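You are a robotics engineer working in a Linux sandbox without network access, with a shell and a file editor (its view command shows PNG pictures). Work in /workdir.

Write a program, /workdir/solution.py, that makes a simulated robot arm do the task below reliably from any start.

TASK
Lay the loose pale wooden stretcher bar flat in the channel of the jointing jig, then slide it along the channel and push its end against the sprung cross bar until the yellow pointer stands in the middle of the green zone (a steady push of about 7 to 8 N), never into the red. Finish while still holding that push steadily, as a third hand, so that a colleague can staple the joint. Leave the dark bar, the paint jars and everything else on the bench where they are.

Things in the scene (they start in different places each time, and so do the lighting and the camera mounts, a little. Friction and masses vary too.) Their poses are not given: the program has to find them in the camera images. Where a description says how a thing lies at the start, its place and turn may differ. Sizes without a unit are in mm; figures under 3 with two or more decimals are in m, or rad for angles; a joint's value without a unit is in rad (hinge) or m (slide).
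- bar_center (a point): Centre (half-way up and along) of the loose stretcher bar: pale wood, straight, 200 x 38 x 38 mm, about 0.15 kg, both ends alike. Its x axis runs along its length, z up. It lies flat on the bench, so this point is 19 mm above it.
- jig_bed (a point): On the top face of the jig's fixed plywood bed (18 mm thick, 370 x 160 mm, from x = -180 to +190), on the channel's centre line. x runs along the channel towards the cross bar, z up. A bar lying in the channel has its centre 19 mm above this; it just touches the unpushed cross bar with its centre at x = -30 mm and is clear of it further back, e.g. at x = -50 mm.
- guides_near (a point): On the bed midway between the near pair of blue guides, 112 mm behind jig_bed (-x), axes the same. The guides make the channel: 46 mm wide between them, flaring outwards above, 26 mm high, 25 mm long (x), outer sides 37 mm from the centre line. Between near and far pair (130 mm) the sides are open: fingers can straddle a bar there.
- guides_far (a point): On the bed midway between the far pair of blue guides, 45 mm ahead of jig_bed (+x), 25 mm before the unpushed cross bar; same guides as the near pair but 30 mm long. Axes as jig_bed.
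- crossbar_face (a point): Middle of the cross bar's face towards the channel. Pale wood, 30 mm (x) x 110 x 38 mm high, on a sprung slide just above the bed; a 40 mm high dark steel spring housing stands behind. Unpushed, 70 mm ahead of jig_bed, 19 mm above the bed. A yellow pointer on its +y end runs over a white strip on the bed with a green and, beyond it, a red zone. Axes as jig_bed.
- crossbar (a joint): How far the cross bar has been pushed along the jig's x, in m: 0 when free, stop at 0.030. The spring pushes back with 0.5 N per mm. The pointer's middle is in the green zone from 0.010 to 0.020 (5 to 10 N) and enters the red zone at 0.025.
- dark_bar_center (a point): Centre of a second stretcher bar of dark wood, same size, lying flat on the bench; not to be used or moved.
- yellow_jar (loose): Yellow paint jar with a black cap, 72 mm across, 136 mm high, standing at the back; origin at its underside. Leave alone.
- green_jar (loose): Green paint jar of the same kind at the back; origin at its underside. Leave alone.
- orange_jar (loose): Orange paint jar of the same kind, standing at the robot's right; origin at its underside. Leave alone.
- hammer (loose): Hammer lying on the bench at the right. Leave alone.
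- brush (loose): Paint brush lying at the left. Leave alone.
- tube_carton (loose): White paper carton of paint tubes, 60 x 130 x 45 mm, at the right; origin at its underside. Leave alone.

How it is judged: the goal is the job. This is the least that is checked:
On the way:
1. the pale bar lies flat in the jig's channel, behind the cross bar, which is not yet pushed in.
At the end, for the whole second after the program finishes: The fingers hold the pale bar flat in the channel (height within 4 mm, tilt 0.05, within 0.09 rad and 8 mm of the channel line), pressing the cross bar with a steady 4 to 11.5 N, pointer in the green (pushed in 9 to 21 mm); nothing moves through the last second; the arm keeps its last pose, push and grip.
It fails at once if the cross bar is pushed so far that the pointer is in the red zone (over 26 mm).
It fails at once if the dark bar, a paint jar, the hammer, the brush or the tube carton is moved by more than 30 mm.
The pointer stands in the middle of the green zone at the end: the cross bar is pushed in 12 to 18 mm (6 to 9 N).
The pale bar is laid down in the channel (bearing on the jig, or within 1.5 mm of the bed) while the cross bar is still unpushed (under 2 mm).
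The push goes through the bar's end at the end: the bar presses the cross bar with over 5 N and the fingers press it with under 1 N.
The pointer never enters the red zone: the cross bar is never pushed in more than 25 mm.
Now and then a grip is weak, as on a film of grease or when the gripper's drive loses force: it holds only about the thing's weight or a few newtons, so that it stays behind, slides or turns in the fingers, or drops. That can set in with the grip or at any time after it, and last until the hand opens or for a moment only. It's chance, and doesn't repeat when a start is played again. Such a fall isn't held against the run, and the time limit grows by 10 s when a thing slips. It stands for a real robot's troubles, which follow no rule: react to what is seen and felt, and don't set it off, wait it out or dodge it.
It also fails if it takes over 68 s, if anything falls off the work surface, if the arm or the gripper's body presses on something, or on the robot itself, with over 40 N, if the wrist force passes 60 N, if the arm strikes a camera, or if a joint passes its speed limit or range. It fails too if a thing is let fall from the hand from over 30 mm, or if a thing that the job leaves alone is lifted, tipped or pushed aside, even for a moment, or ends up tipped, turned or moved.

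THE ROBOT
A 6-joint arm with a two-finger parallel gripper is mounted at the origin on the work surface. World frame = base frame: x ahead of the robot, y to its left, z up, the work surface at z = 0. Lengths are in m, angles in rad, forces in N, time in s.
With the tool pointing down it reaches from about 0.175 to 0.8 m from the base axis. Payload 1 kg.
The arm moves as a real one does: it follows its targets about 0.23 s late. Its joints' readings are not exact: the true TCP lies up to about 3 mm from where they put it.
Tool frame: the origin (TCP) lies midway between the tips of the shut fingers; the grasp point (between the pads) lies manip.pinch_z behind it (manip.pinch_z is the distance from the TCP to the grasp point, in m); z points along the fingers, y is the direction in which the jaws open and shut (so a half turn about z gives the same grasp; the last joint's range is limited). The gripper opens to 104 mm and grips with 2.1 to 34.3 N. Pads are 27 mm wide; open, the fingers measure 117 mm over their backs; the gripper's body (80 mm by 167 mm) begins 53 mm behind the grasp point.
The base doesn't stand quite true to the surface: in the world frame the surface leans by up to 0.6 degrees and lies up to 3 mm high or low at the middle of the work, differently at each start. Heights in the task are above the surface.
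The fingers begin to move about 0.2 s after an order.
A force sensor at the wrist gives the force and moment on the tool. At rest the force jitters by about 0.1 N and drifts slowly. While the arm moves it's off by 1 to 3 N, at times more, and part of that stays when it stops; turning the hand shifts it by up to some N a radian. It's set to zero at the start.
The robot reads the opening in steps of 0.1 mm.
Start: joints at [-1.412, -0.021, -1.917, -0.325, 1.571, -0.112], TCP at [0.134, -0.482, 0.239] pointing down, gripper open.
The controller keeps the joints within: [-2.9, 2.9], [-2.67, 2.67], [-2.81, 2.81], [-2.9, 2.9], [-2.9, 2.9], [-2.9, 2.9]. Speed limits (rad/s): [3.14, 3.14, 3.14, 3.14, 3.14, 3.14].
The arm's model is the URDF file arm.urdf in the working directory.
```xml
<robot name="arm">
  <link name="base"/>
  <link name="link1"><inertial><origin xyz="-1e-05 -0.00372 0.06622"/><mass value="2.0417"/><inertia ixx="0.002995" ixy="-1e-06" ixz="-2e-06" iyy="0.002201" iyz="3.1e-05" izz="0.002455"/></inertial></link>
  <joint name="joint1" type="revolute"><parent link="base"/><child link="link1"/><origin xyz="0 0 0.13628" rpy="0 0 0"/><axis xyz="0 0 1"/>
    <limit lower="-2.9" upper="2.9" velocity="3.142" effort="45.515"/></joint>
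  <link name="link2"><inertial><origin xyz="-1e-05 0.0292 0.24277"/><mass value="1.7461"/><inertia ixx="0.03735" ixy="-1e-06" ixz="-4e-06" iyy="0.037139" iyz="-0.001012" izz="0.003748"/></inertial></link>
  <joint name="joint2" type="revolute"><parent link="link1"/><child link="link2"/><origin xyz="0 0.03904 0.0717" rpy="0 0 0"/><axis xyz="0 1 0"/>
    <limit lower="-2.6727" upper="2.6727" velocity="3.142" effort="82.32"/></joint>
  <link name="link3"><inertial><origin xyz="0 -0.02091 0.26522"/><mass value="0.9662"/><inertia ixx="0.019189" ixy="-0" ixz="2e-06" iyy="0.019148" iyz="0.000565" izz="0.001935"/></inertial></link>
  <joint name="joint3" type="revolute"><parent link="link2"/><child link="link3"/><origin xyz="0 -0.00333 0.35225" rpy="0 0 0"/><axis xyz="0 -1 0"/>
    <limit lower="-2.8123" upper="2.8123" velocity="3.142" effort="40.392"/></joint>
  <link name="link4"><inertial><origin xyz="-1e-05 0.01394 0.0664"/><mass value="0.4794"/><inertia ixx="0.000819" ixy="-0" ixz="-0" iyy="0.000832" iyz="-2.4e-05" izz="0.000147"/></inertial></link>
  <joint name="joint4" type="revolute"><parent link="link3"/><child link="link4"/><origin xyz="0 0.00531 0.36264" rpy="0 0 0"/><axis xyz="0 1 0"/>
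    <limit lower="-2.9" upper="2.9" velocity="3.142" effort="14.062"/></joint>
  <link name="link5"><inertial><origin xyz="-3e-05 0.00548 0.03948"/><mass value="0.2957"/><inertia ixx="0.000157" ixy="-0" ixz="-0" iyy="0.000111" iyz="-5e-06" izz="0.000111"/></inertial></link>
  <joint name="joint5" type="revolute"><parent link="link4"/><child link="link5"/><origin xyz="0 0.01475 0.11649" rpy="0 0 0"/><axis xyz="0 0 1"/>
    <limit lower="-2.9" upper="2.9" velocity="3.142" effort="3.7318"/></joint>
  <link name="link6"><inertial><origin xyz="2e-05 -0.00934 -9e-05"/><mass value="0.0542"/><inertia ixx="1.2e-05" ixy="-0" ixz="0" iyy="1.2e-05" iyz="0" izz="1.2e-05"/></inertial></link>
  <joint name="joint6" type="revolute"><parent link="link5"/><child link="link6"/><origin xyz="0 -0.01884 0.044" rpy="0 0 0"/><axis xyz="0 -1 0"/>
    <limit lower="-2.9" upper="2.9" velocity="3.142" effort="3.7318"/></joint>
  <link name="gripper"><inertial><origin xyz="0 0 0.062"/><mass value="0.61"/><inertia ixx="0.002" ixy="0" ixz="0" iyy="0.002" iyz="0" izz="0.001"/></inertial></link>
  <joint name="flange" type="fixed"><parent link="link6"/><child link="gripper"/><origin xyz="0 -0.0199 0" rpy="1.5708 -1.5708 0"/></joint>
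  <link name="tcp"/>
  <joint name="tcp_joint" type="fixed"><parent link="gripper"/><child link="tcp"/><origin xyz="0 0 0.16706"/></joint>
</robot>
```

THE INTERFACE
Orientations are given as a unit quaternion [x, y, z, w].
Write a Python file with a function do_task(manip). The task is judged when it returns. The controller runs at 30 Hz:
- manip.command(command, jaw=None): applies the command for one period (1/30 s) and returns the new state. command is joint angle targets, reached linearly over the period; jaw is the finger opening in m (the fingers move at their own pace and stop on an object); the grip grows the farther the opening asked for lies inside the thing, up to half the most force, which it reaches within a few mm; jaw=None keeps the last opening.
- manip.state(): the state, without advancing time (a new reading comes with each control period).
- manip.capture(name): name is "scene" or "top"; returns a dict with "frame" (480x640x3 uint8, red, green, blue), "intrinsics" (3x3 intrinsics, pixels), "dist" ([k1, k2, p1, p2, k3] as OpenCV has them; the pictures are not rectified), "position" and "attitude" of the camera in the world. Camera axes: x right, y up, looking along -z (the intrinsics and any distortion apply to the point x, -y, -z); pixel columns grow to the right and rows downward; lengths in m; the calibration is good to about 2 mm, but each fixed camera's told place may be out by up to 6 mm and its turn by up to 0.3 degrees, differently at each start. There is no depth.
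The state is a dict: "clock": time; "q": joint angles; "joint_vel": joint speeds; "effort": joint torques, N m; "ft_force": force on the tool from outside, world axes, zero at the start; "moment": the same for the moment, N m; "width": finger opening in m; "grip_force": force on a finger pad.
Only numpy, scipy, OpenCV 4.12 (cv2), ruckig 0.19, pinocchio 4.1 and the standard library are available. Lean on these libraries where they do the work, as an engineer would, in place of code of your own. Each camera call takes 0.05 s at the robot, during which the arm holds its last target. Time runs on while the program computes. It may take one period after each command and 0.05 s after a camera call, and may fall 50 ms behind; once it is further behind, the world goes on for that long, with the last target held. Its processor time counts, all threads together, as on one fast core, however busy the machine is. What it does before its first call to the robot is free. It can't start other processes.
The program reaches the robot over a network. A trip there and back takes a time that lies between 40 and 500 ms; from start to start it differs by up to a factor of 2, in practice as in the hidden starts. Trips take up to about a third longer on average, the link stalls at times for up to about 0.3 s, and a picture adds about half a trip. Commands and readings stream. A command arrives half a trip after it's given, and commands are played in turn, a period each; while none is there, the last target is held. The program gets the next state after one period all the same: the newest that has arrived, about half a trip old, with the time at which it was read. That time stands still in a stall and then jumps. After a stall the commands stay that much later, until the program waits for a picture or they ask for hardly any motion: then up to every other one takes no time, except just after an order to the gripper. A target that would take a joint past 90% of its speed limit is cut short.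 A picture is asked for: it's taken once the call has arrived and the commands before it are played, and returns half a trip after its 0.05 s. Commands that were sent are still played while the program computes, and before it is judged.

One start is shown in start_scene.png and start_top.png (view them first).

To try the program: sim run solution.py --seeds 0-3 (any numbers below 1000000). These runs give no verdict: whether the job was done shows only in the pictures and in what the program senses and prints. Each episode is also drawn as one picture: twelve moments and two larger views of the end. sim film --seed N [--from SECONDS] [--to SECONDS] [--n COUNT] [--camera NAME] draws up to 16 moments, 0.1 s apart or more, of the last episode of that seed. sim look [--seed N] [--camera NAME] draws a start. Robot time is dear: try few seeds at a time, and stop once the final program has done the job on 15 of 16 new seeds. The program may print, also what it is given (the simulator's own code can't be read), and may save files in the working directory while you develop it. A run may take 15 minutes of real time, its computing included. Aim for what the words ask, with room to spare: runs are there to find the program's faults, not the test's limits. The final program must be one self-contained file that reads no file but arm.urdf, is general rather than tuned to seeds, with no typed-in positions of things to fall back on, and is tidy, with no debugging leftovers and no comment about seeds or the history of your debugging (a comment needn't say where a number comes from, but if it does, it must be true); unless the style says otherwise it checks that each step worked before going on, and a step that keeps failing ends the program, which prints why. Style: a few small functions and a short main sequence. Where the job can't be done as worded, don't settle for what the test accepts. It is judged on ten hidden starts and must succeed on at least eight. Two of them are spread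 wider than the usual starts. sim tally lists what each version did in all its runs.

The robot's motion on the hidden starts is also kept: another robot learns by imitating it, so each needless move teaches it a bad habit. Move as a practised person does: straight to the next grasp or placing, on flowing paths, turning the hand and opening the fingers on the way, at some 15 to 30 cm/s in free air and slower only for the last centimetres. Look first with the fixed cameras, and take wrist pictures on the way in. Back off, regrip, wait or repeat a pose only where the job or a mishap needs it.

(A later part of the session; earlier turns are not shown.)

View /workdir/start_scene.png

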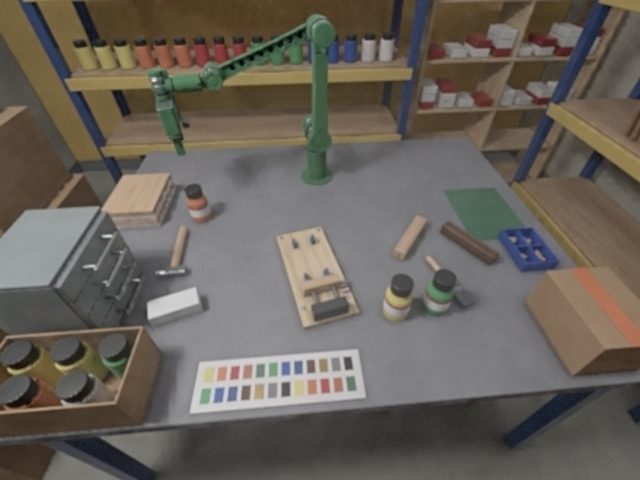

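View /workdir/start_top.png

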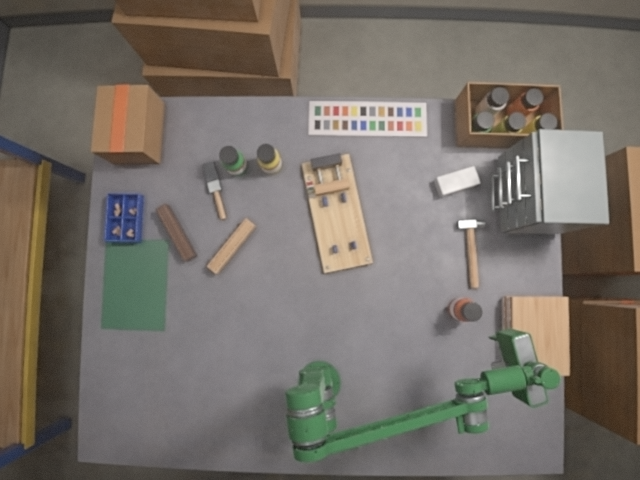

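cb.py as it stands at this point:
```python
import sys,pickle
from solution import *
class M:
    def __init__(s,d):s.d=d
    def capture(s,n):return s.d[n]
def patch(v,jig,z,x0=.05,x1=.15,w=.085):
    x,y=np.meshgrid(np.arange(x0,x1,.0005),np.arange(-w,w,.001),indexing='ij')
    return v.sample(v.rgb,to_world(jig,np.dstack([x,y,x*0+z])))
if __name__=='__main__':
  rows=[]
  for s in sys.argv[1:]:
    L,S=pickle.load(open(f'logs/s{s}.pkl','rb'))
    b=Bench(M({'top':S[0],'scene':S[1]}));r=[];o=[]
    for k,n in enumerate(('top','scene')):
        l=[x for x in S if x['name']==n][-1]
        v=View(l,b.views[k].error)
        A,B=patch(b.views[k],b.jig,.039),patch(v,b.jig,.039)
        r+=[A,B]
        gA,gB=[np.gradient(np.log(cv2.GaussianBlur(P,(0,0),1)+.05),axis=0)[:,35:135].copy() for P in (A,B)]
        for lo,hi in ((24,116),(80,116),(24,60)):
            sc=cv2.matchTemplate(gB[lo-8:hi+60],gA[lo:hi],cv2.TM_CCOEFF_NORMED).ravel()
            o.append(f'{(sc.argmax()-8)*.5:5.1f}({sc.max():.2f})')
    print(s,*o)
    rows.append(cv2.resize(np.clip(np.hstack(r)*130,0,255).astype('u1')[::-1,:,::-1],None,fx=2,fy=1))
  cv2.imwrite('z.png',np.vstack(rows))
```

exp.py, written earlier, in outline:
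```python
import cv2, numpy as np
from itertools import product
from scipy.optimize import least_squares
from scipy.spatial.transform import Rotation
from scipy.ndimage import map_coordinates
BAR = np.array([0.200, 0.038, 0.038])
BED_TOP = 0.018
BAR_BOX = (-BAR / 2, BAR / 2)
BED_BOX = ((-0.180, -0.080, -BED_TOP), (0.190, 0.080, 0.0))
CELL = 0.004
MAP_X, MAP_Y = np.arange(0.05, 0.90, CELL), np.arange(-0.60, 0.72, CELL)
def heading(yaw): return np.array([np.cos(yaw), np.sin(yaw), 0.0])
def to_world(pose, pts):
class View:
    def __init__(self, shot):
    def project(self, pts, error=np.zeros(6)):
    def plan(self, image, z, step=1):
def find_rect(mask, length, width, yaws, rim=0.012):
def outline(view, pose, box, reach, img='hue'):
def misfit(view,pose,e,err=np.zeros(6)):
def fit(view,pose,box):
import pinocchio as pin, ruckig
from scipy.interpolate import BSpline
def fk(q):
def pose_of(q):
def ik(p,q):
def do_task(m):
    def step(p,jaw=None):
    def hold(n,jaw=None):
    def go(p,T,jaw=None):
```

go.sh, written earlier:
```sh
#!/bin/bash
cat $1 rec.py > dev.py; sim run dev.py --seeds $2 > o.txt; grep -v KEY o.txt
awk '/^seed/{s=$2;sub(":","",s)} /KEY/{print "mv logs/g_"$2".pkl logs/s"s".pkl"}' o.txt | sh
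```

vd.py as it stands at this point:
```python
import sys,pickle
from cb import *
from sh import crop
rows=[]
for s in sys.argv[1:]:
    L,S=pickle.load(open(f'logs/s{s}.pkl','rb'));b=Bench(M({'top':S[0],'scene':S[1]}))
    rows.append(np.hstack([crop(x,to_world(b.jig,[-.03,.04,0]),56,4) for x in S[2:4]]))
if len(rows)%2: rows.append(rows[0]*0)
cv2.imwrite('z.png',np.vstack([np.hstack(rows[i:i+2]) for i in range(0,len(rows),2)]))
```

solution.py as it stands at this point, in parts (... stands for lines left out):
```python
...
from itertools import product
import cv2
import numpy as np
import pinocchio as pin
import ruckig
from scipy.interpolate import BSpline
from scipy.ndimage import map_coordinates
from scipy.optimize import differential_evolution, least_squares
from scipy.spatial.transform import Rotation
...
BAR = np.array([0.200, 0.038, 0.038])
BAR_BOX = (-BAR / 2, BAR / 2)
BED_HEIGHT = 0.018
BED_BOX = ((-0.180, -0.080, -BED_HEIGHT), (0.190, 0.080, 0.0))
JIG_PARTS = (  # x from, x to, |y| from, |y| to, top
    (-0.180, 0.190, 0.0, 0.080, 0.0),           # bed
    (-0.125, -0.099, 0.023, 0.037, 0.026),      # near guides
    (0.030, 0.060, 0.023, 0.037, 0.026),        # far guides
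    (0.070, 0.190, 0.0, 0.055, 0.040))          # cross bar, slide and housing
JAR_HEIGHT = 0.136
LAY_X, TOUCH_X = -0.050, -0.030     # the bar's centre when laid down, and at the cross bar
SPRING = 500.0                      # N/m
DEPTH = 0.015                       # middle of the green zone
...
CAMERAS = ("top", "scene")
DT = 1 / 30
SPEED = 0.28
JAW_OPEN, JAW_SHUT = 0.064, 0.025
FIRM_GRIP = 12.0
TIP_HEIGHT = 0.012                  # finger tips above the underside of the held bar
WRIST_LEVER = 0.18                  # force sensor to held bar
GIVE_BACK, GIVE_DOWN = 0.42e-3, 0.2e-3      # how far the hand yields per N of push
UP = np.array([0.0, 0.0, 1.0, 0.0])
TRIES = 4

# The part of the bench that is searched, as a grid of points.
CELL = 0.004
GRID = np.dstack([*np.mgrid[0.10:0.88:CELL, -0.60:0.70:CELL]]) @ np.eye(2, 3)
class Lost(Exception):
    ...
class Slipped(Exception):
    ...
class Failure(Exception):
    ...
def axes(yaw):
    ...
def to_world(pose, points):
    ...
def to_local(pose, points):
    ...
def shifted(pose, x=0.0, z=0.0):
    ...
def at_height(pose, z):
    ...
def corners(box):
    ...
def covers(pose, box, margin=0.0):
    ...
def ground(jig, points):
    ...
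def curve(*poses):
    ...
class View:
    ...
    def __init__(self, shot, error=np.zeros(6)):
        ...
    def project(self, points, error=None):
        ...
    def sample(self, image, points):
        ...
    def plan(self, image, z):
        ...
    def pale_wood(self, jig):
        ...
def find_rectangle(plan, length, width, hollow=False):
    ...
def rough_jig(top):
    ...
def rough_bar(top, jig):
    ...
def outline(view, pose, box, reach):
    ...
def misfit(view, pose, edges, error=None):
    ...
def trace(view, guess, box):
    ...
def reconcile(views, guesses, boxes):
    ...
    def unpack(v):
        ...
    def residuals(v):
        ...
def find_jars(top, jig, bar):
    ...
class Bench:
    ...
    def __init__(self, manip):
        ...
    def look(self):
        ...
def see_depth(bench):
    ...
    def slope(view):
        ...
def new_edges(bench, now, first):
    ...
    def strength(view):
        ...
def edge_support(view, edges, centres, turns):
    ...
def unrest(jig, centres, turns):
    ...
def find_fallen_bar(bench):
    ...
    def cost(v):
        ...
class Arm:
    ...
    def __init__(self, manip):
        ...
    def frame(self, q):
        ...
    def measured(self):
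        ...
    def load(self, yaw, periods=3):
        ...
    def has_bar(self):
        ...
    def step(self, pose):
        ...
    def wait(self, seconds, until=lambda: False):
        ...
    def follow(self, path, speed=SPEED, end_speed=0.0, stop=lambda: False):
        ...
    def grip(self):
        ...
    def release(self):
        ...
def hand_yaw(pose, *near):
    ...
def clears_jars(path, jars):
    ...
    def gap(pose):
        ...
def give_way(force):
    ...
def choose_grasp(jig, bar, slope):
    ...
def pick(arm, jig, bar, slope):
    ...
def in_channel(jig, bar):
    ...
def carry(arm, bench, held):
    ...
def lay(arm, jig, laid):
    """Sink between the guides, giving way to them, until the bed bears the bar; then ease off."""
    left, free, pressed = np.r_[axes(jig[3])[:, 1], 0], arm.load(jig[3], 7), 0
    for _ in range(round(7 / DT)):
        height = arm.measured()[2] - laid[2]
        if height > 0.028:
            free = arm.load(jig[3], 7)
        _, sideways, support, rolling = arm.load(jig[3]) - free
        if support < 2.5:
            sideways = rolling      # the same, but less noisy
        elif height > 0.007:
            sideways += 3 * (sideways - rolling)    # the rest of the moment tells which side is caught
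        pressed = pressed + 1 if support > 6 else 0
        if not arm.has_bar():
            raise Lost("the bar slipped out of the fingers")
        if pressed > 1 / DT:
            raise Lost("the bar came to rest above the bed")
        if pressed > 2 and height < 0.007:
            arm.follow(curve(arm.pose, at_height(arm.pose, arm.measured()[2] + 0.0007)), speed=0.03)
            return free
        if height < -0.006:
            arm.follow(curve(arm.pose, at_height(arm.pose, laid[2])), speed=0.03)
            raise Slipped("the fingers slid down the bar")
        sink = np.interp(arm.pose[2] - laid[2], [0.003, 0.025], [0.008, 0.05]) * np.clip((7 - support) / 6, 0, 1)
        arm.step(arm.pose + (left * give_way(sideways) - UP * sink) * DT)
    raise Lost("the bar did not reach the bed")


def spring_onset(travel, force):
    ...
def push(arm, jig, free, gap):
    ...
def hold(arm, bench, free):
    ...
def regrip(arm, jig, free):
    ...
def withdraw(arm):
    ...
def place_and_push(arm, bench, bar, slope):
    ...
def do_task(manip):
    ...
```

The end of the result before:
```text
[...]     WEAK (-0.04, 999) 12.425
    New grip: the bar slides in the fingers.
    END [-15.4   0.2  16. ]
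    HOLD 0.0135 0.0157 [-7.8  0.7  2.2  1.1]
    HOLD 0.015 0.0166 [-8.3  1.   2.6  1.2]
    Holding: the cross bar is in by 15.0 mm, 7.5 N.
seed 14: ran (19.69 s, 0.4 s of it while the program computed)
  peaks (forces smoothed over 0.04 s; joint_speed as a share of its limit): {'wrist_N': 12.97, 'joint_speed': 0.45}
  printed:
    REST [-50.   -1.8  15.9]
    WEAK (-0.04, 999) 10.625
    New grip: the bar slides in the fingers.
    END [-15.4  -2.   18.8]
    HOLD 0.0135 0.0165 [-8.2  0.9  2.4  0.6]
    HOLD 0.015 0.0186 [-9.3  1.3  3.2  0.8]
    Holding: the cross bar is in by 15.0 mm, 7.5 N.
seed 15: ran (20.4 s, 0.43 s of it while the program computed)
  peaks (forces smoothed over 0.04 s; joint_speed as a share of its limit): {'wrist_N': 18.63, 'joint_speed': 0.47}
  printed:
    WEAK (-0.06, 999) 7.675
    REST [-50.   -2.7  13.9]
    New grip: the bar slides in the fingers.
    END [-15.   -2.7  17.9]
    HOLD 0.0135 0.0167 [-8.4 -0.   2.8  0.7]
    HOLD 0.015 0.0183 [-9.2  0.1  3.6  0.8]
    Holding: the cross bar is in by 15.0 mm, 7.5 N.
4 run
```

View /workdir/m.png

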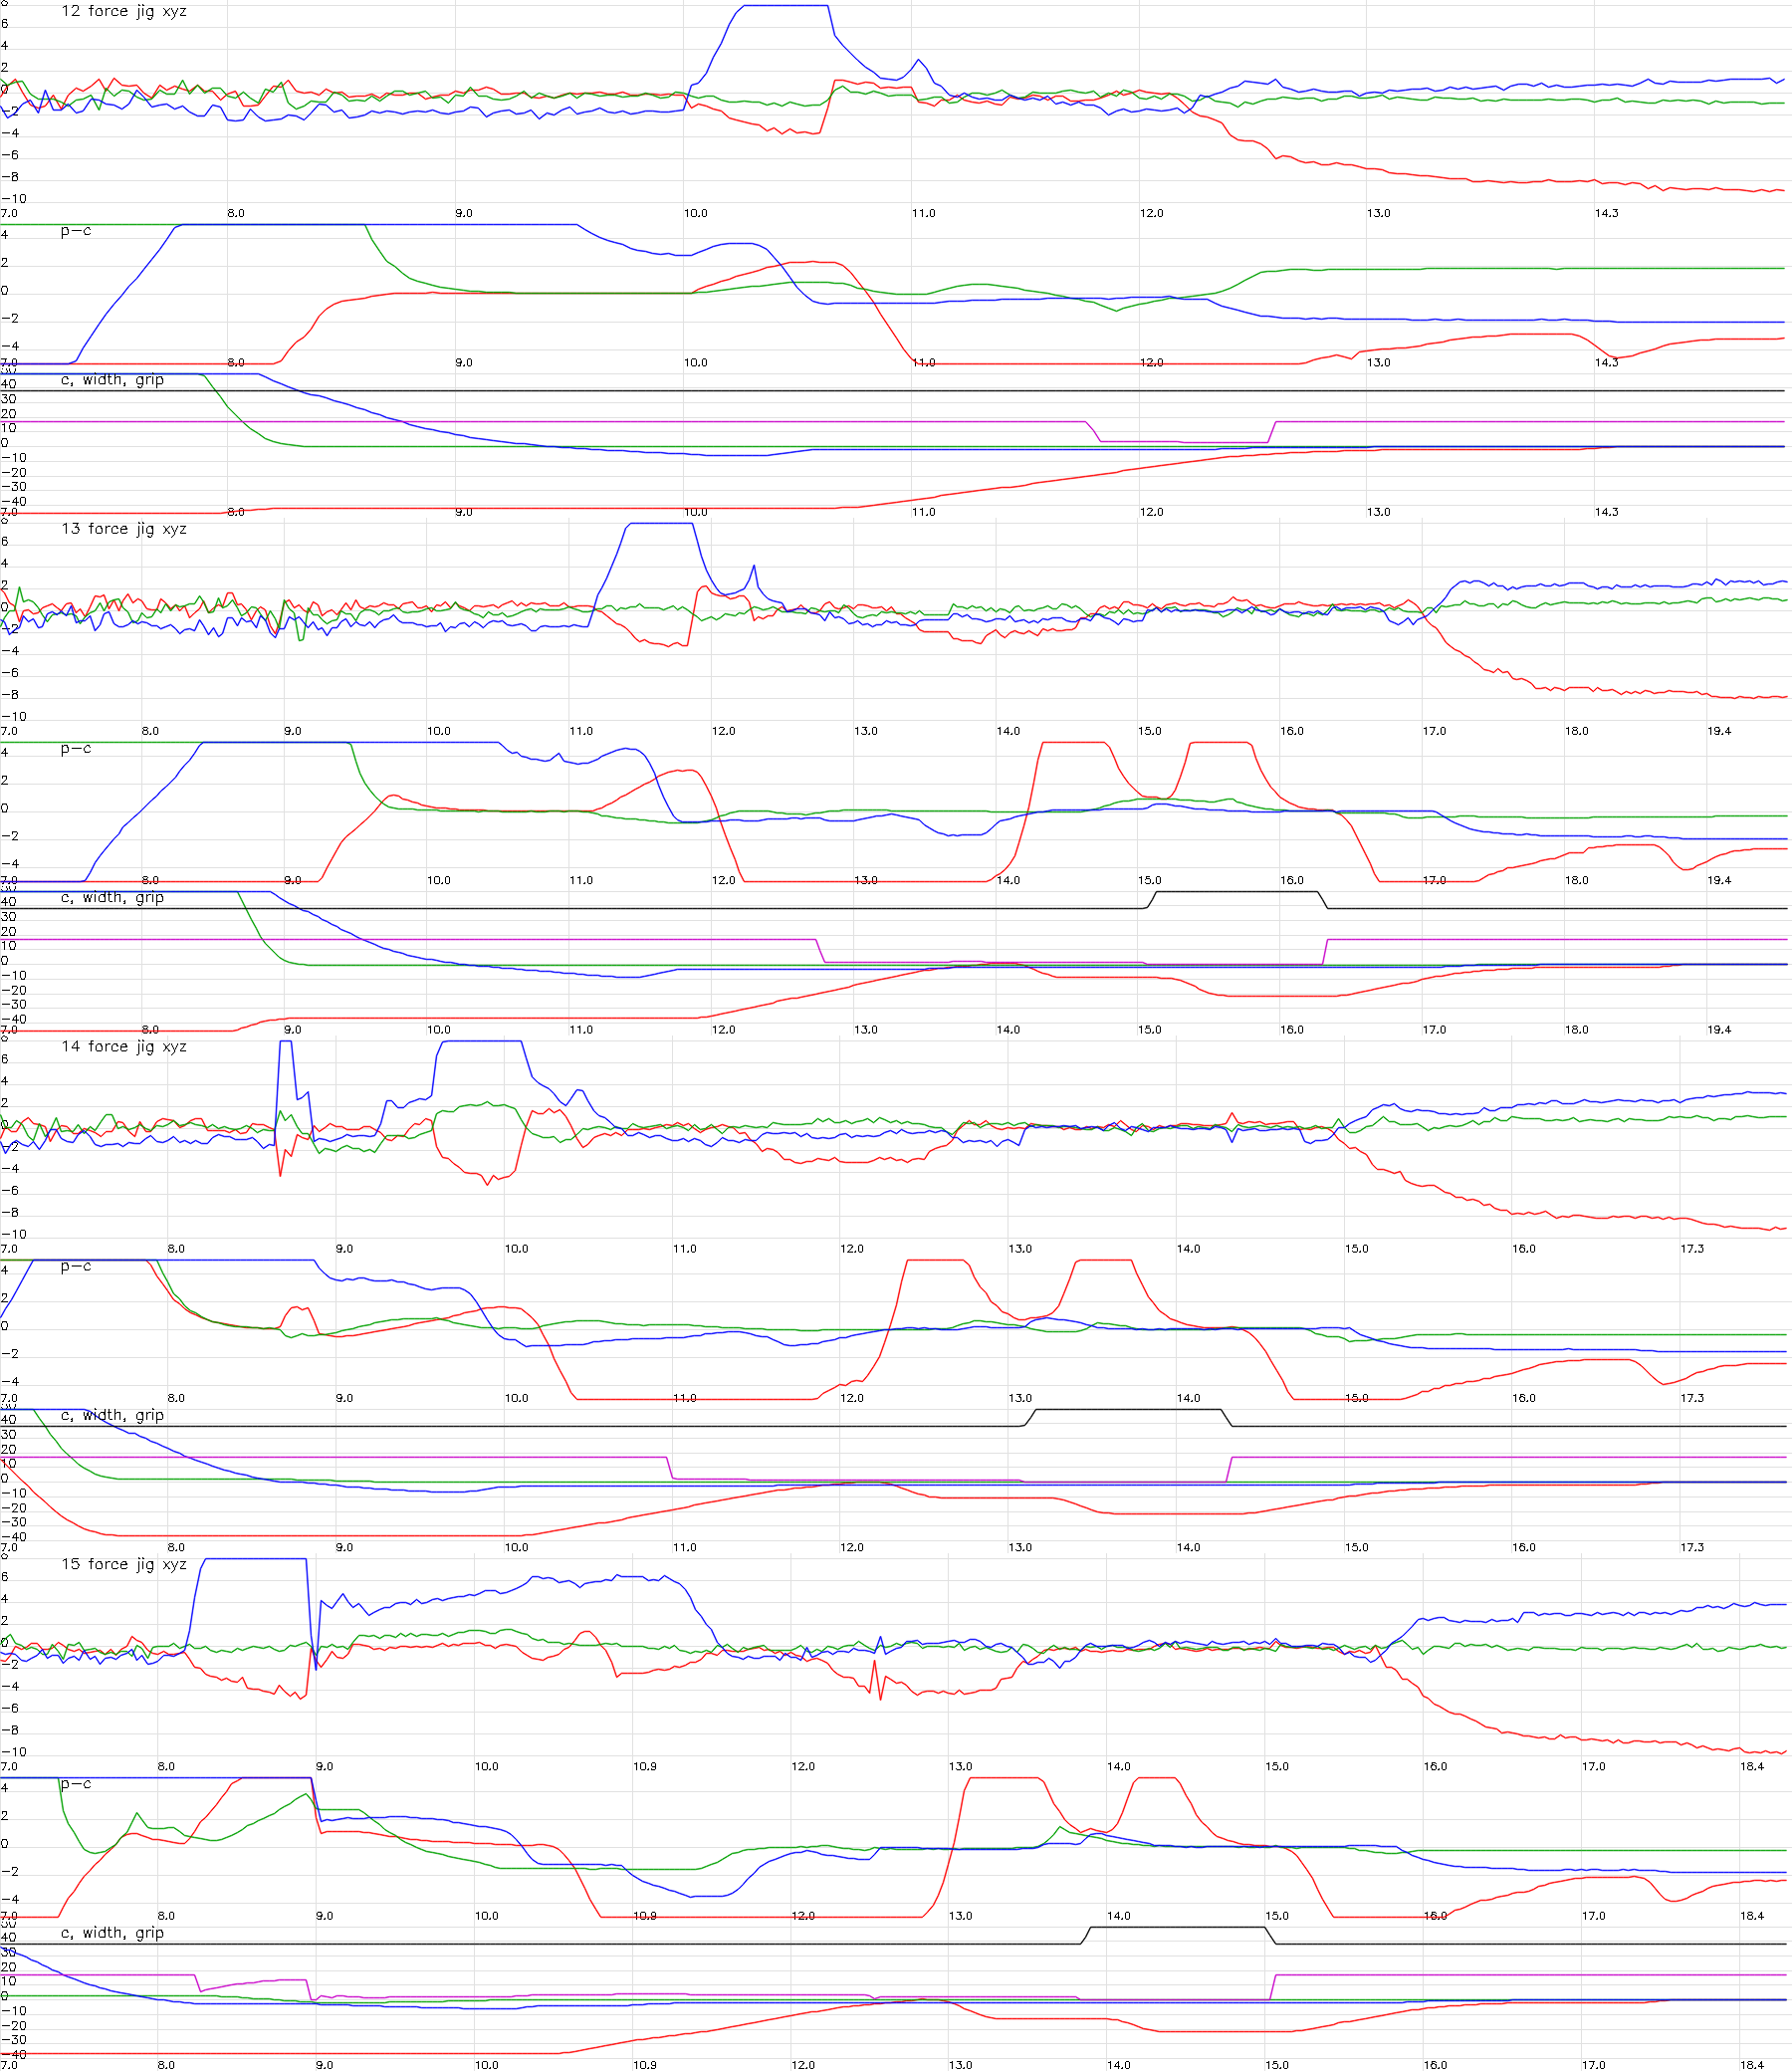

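```bash
cd /workdir; cat > cap.py <<'E'
import sys
from cb import *
from exp import pose_of,fk
np.set_printoptions(precision=1,suppress=True,linewidth=200)
ims=[];rows=[]
for s in range(16):
    L,S=pickle.load(open(f'logs/s{s}.pkl','rb'));b=Bench(M({'top':S[0],'scene':S[1]}))
    r=[];o=[]
    for sh in (S[0],[x for x in S if x['name']=='top'][-1]):
        v=View(sh,b.views[0].error);T=fk(sh['state']['q']);c=T.act(np.array([0,0,-.24]))
        x,y=np.mgrid[-.05:.05:.001,-.05:.05:.001]
        P=v.sample(v.rgb,c+np.dstack([-x,-y,0*x]));r.append(np.clip(P*130,0,255).astype('u1')[...,::-1])
    x,y=np.mgrid[.12:.02:-.001,.07:-.07:-.001]
    for k,n in enumerate(CAMERAS):
        v=View([x for x in S if x['name']==n][-1],b.views[k].error)
        r.append(np.clip(v.sample(v.rgb,to_world(b.jig,np.dstack([x,y,0*x+.038])))*130,0,255).astype('u1')[...,::-1])
    im=cv2.resize(np.hstack(r),None,fx=1.9,fy=1.9)
    for u in (50,150,270,410): cv2.line(im,(int(u*1.9),0),(int(u*1.9),190),(0,0,255),1)
    cv2.line(im,(0,95),(380,95),(0,0,255),1)
    cv2.putText(im,f"{s} y={to_local(b.jig,pose_of(L[-1]['q'])[:3])[1]*1e3:.1f}",(5,15),0,.5,(255,255,255));rows.append(im)
cv2.imwrite('z.png',np.vstack([np.hstack(rows[i:i+2]) for i in range(0,16,2)]))
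E
python3 cap.py
```

View /workdir/z.png

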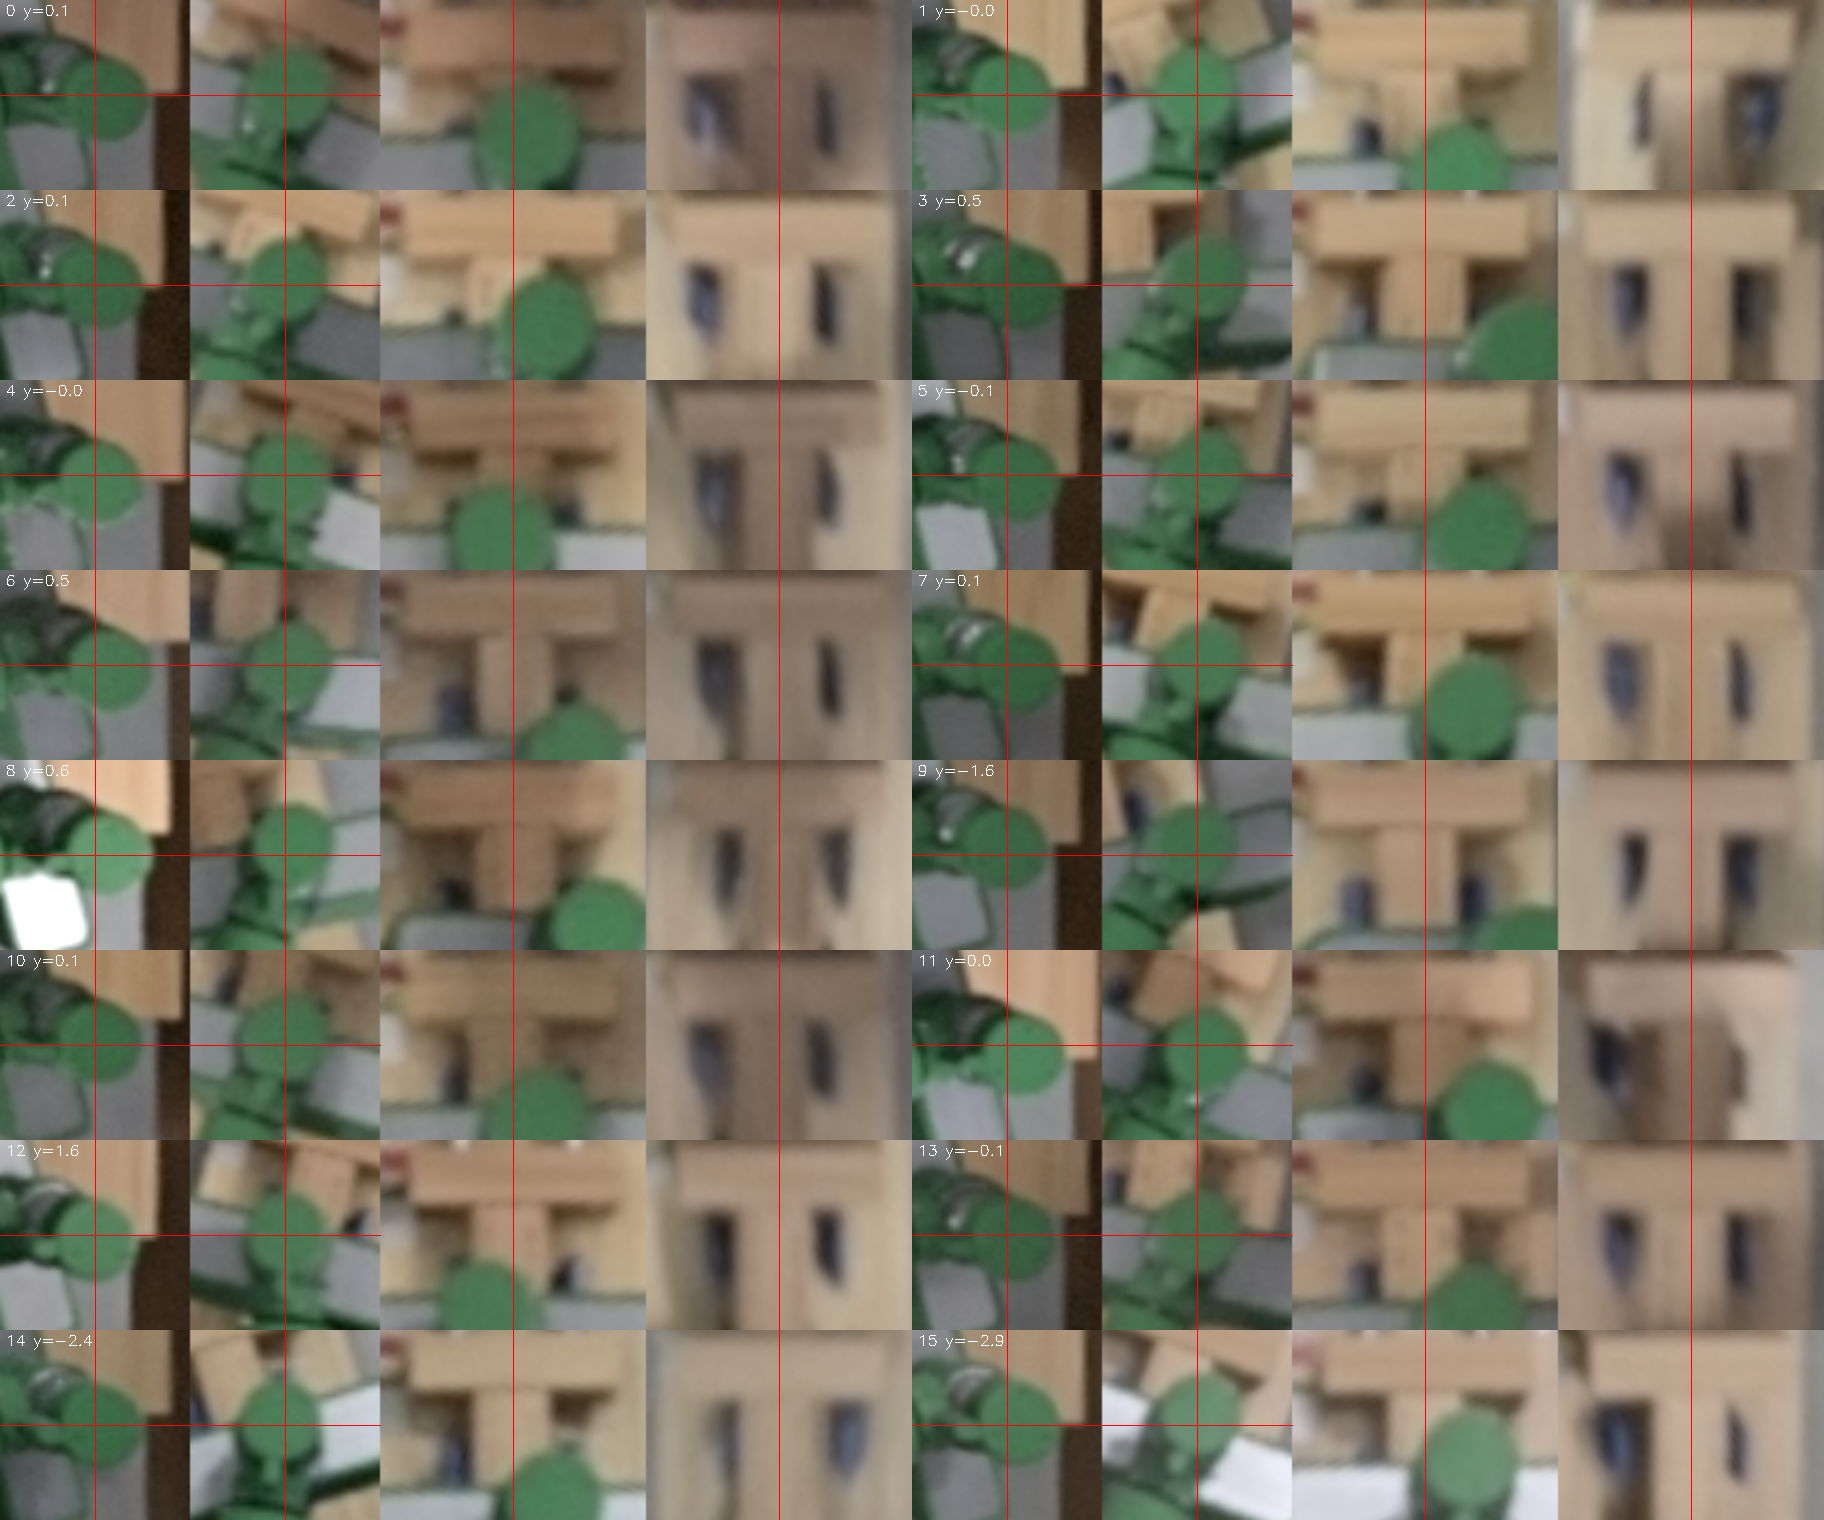

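```bash
cd /workdir; python3 - <<'E'
s=open('solution.py').read()
def rep(a,b):
    global s
    assert s.count(a)==1,a
    s=s.replace(a,b)
rep("0.42e-3, 0.2e-3      # how far the hand yields per N of push","0.52e-3, 0.2e-3      # travel and height that the hand loses per N of push")
rep('''        if pressed > 1 / DT:
            raise Lost("the bar came to rest above the bed")
''','')
rep('''        sink = np.interp(arm.pose[2] - laid[2], [0.003, 0.025], [0.008, 0.05]) * np.clip((7 - support) / 6, 0, 1)
''','''        sink = np.interp(arm.pose[2] - laid[2], [0.003, 0.014, 0.03], [0.008, 0.022, 0.05])
        sink = np.interp(support, [1, 7, 11], [sink, 0, -0.012])
''')
rep("for _ in range(round(7 / DT)):\n        height","for _ in range(round(5.5 / DT)):\n        height")
rep('raise Lost("the bar did not reach the bed")','raise Lost("the bar is held up above the bed")')
open('solution.py','w').write(s)
E
./go.sh solution.py 14,15,18,21,22,26,30,31 | grep -v drawn;  python3 pl.py 4 14 15 21 22
```

View /workdir/m.png

```text
seed 14: ran (15.12 s, 0.42 s of it while the program computed)
  peaks (forces smoothed over 0.04 s; joint_speed as a share of its limit): {'wrist_N': 11.1, 'joint_speed': 0.45}
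  printed:
    REST [-50.   -2.   15.9]
    END [-12.5  -2.1  17.5]
    HOLD 0.016 0.017 [-8.5  0.9  2.2  0.6]
    Holding: the cross bar is in by 16.0 mm, 8.0 N.
seed 15: ran (21.26 s, 0.39 s of it while the program computed)
  peaks (forces smoothed over 0.04 s; joint_speed as a share of its limit): {'wrist_N': 12.96, 'joint_speed': 0.47}
  printed:
    REST [-50.   -0.7  13.1]
    New grip: the bar slides in the fingers.
    New grip: the bar slides in the fingers.
    END [-17.2  -0.6  16.3]
    HOLD 0.014 0.018 [-9.   0.3  2.9  0.8]
    Holding: the cross bar is in by 14.0 mm, 7.0 N.
seed 18: ran (15.86 s, 0.4 s of it while the program computed)
  peaks (forces smoothed over 0.04 s; joint_speed as a share of its limit): {'wrist_N': 11.31, 'joint_speed': 0.21}
  printed:
    REST [-50.   -1.9  11.7]
    END [-6.9 -1.8 13.3]
    HOLD 0.015 0.0175 [-8.7 -1.   1.8 -0.4]
    Holding: the cross bar is in by 15.0 mm, 7.5 N.
seed 21: ran (14.87 s, 0.42 s of it while the program computed)
  peaks (forces smoothed over 0.04 s; joint_speed as a share of its limit): {'wrist_N': 12.66, 'joint_speed': 0.34}
  printed:
    REST [-50.    0.   16.6]
    END [-10.6  -0.3  18.1]
    HOLD 0.016 0.0162 [-8.1 -1.7  1.9 -1.5]
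    Holding: the cross bar is in by 16.0 mm, 8.0 N.
seed 22: ran (22.02 s, 0.4 s of it while the program computed)
  peaks (forces smoothed over 0.04 s; joint_speed as a share of its limit): {'wrist_N': 18.3, 'joint_speed': 0.24}
  printed:
    REST [-50.    0.8  19.7]
    END [-8.7 -0.8 21.2]
    HOLD 0.0165 0.0171 [-8.5  1.3  1.4  1.2]
    HOLD 0.0165 0.016 [-8.   1.2  1.1  1. ]
    HOLD 0.0145 0.015 [-7.5  0.7  1.2  0.6]
    Holding: the cross bar is in by 14.5 mm, 7.2 N.
seed 26: ran (14.89 s, 0.41 s of it while the program computed)
  peaks (forces smoothed over 0.04 s; joint_speed as a share of its limit): {'wrist_N': 9.5, 'joint_speed': 0.49}
  printed:
    REST [-50.    0.1  16.2]
    END [-9.7  0.2 17.8]
    HOLD 0.016 0.0173 [-8.7  1.2  2.5  1.2]
    Holding: the cross bar is in by 16.0 mm, 8.0 N.
seed 30: ran (14.75 s, 0.43 s of it while the program computed)
  peaks (forces smoothed over 0.04 s; joint_speed as a share of its limit): {'wrist_N': 11.51, 'joint_speed': 0.37}
  printed:
    REST [-50.    0.1  13. ]
    END [-9.7 -0.1 14.7]
    HOLD 0.016 0.018 [-9.   1.4  2.7  1.5]
    Holding: the cross bar is in by 16.0 mm, 8.0 N.
seed 31: ran (16.09 s, 0.44 s of it while the program computed)
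  peaks (forces smoothed over 0.04 s; joint_speed as a share of its limit): {'wrist_N': 16.39, 'joint_speed': 0.3}
  printed:
    REST [-50.    0.2  12.2]
    END [-10.8   0.5  13.8]
    HOLD 0.016 0.0173 [-8.7  1.5  2.2  1. ]
    Holding: the cross bar is in by 16.0 mm, 8.0 N.
8 run
```

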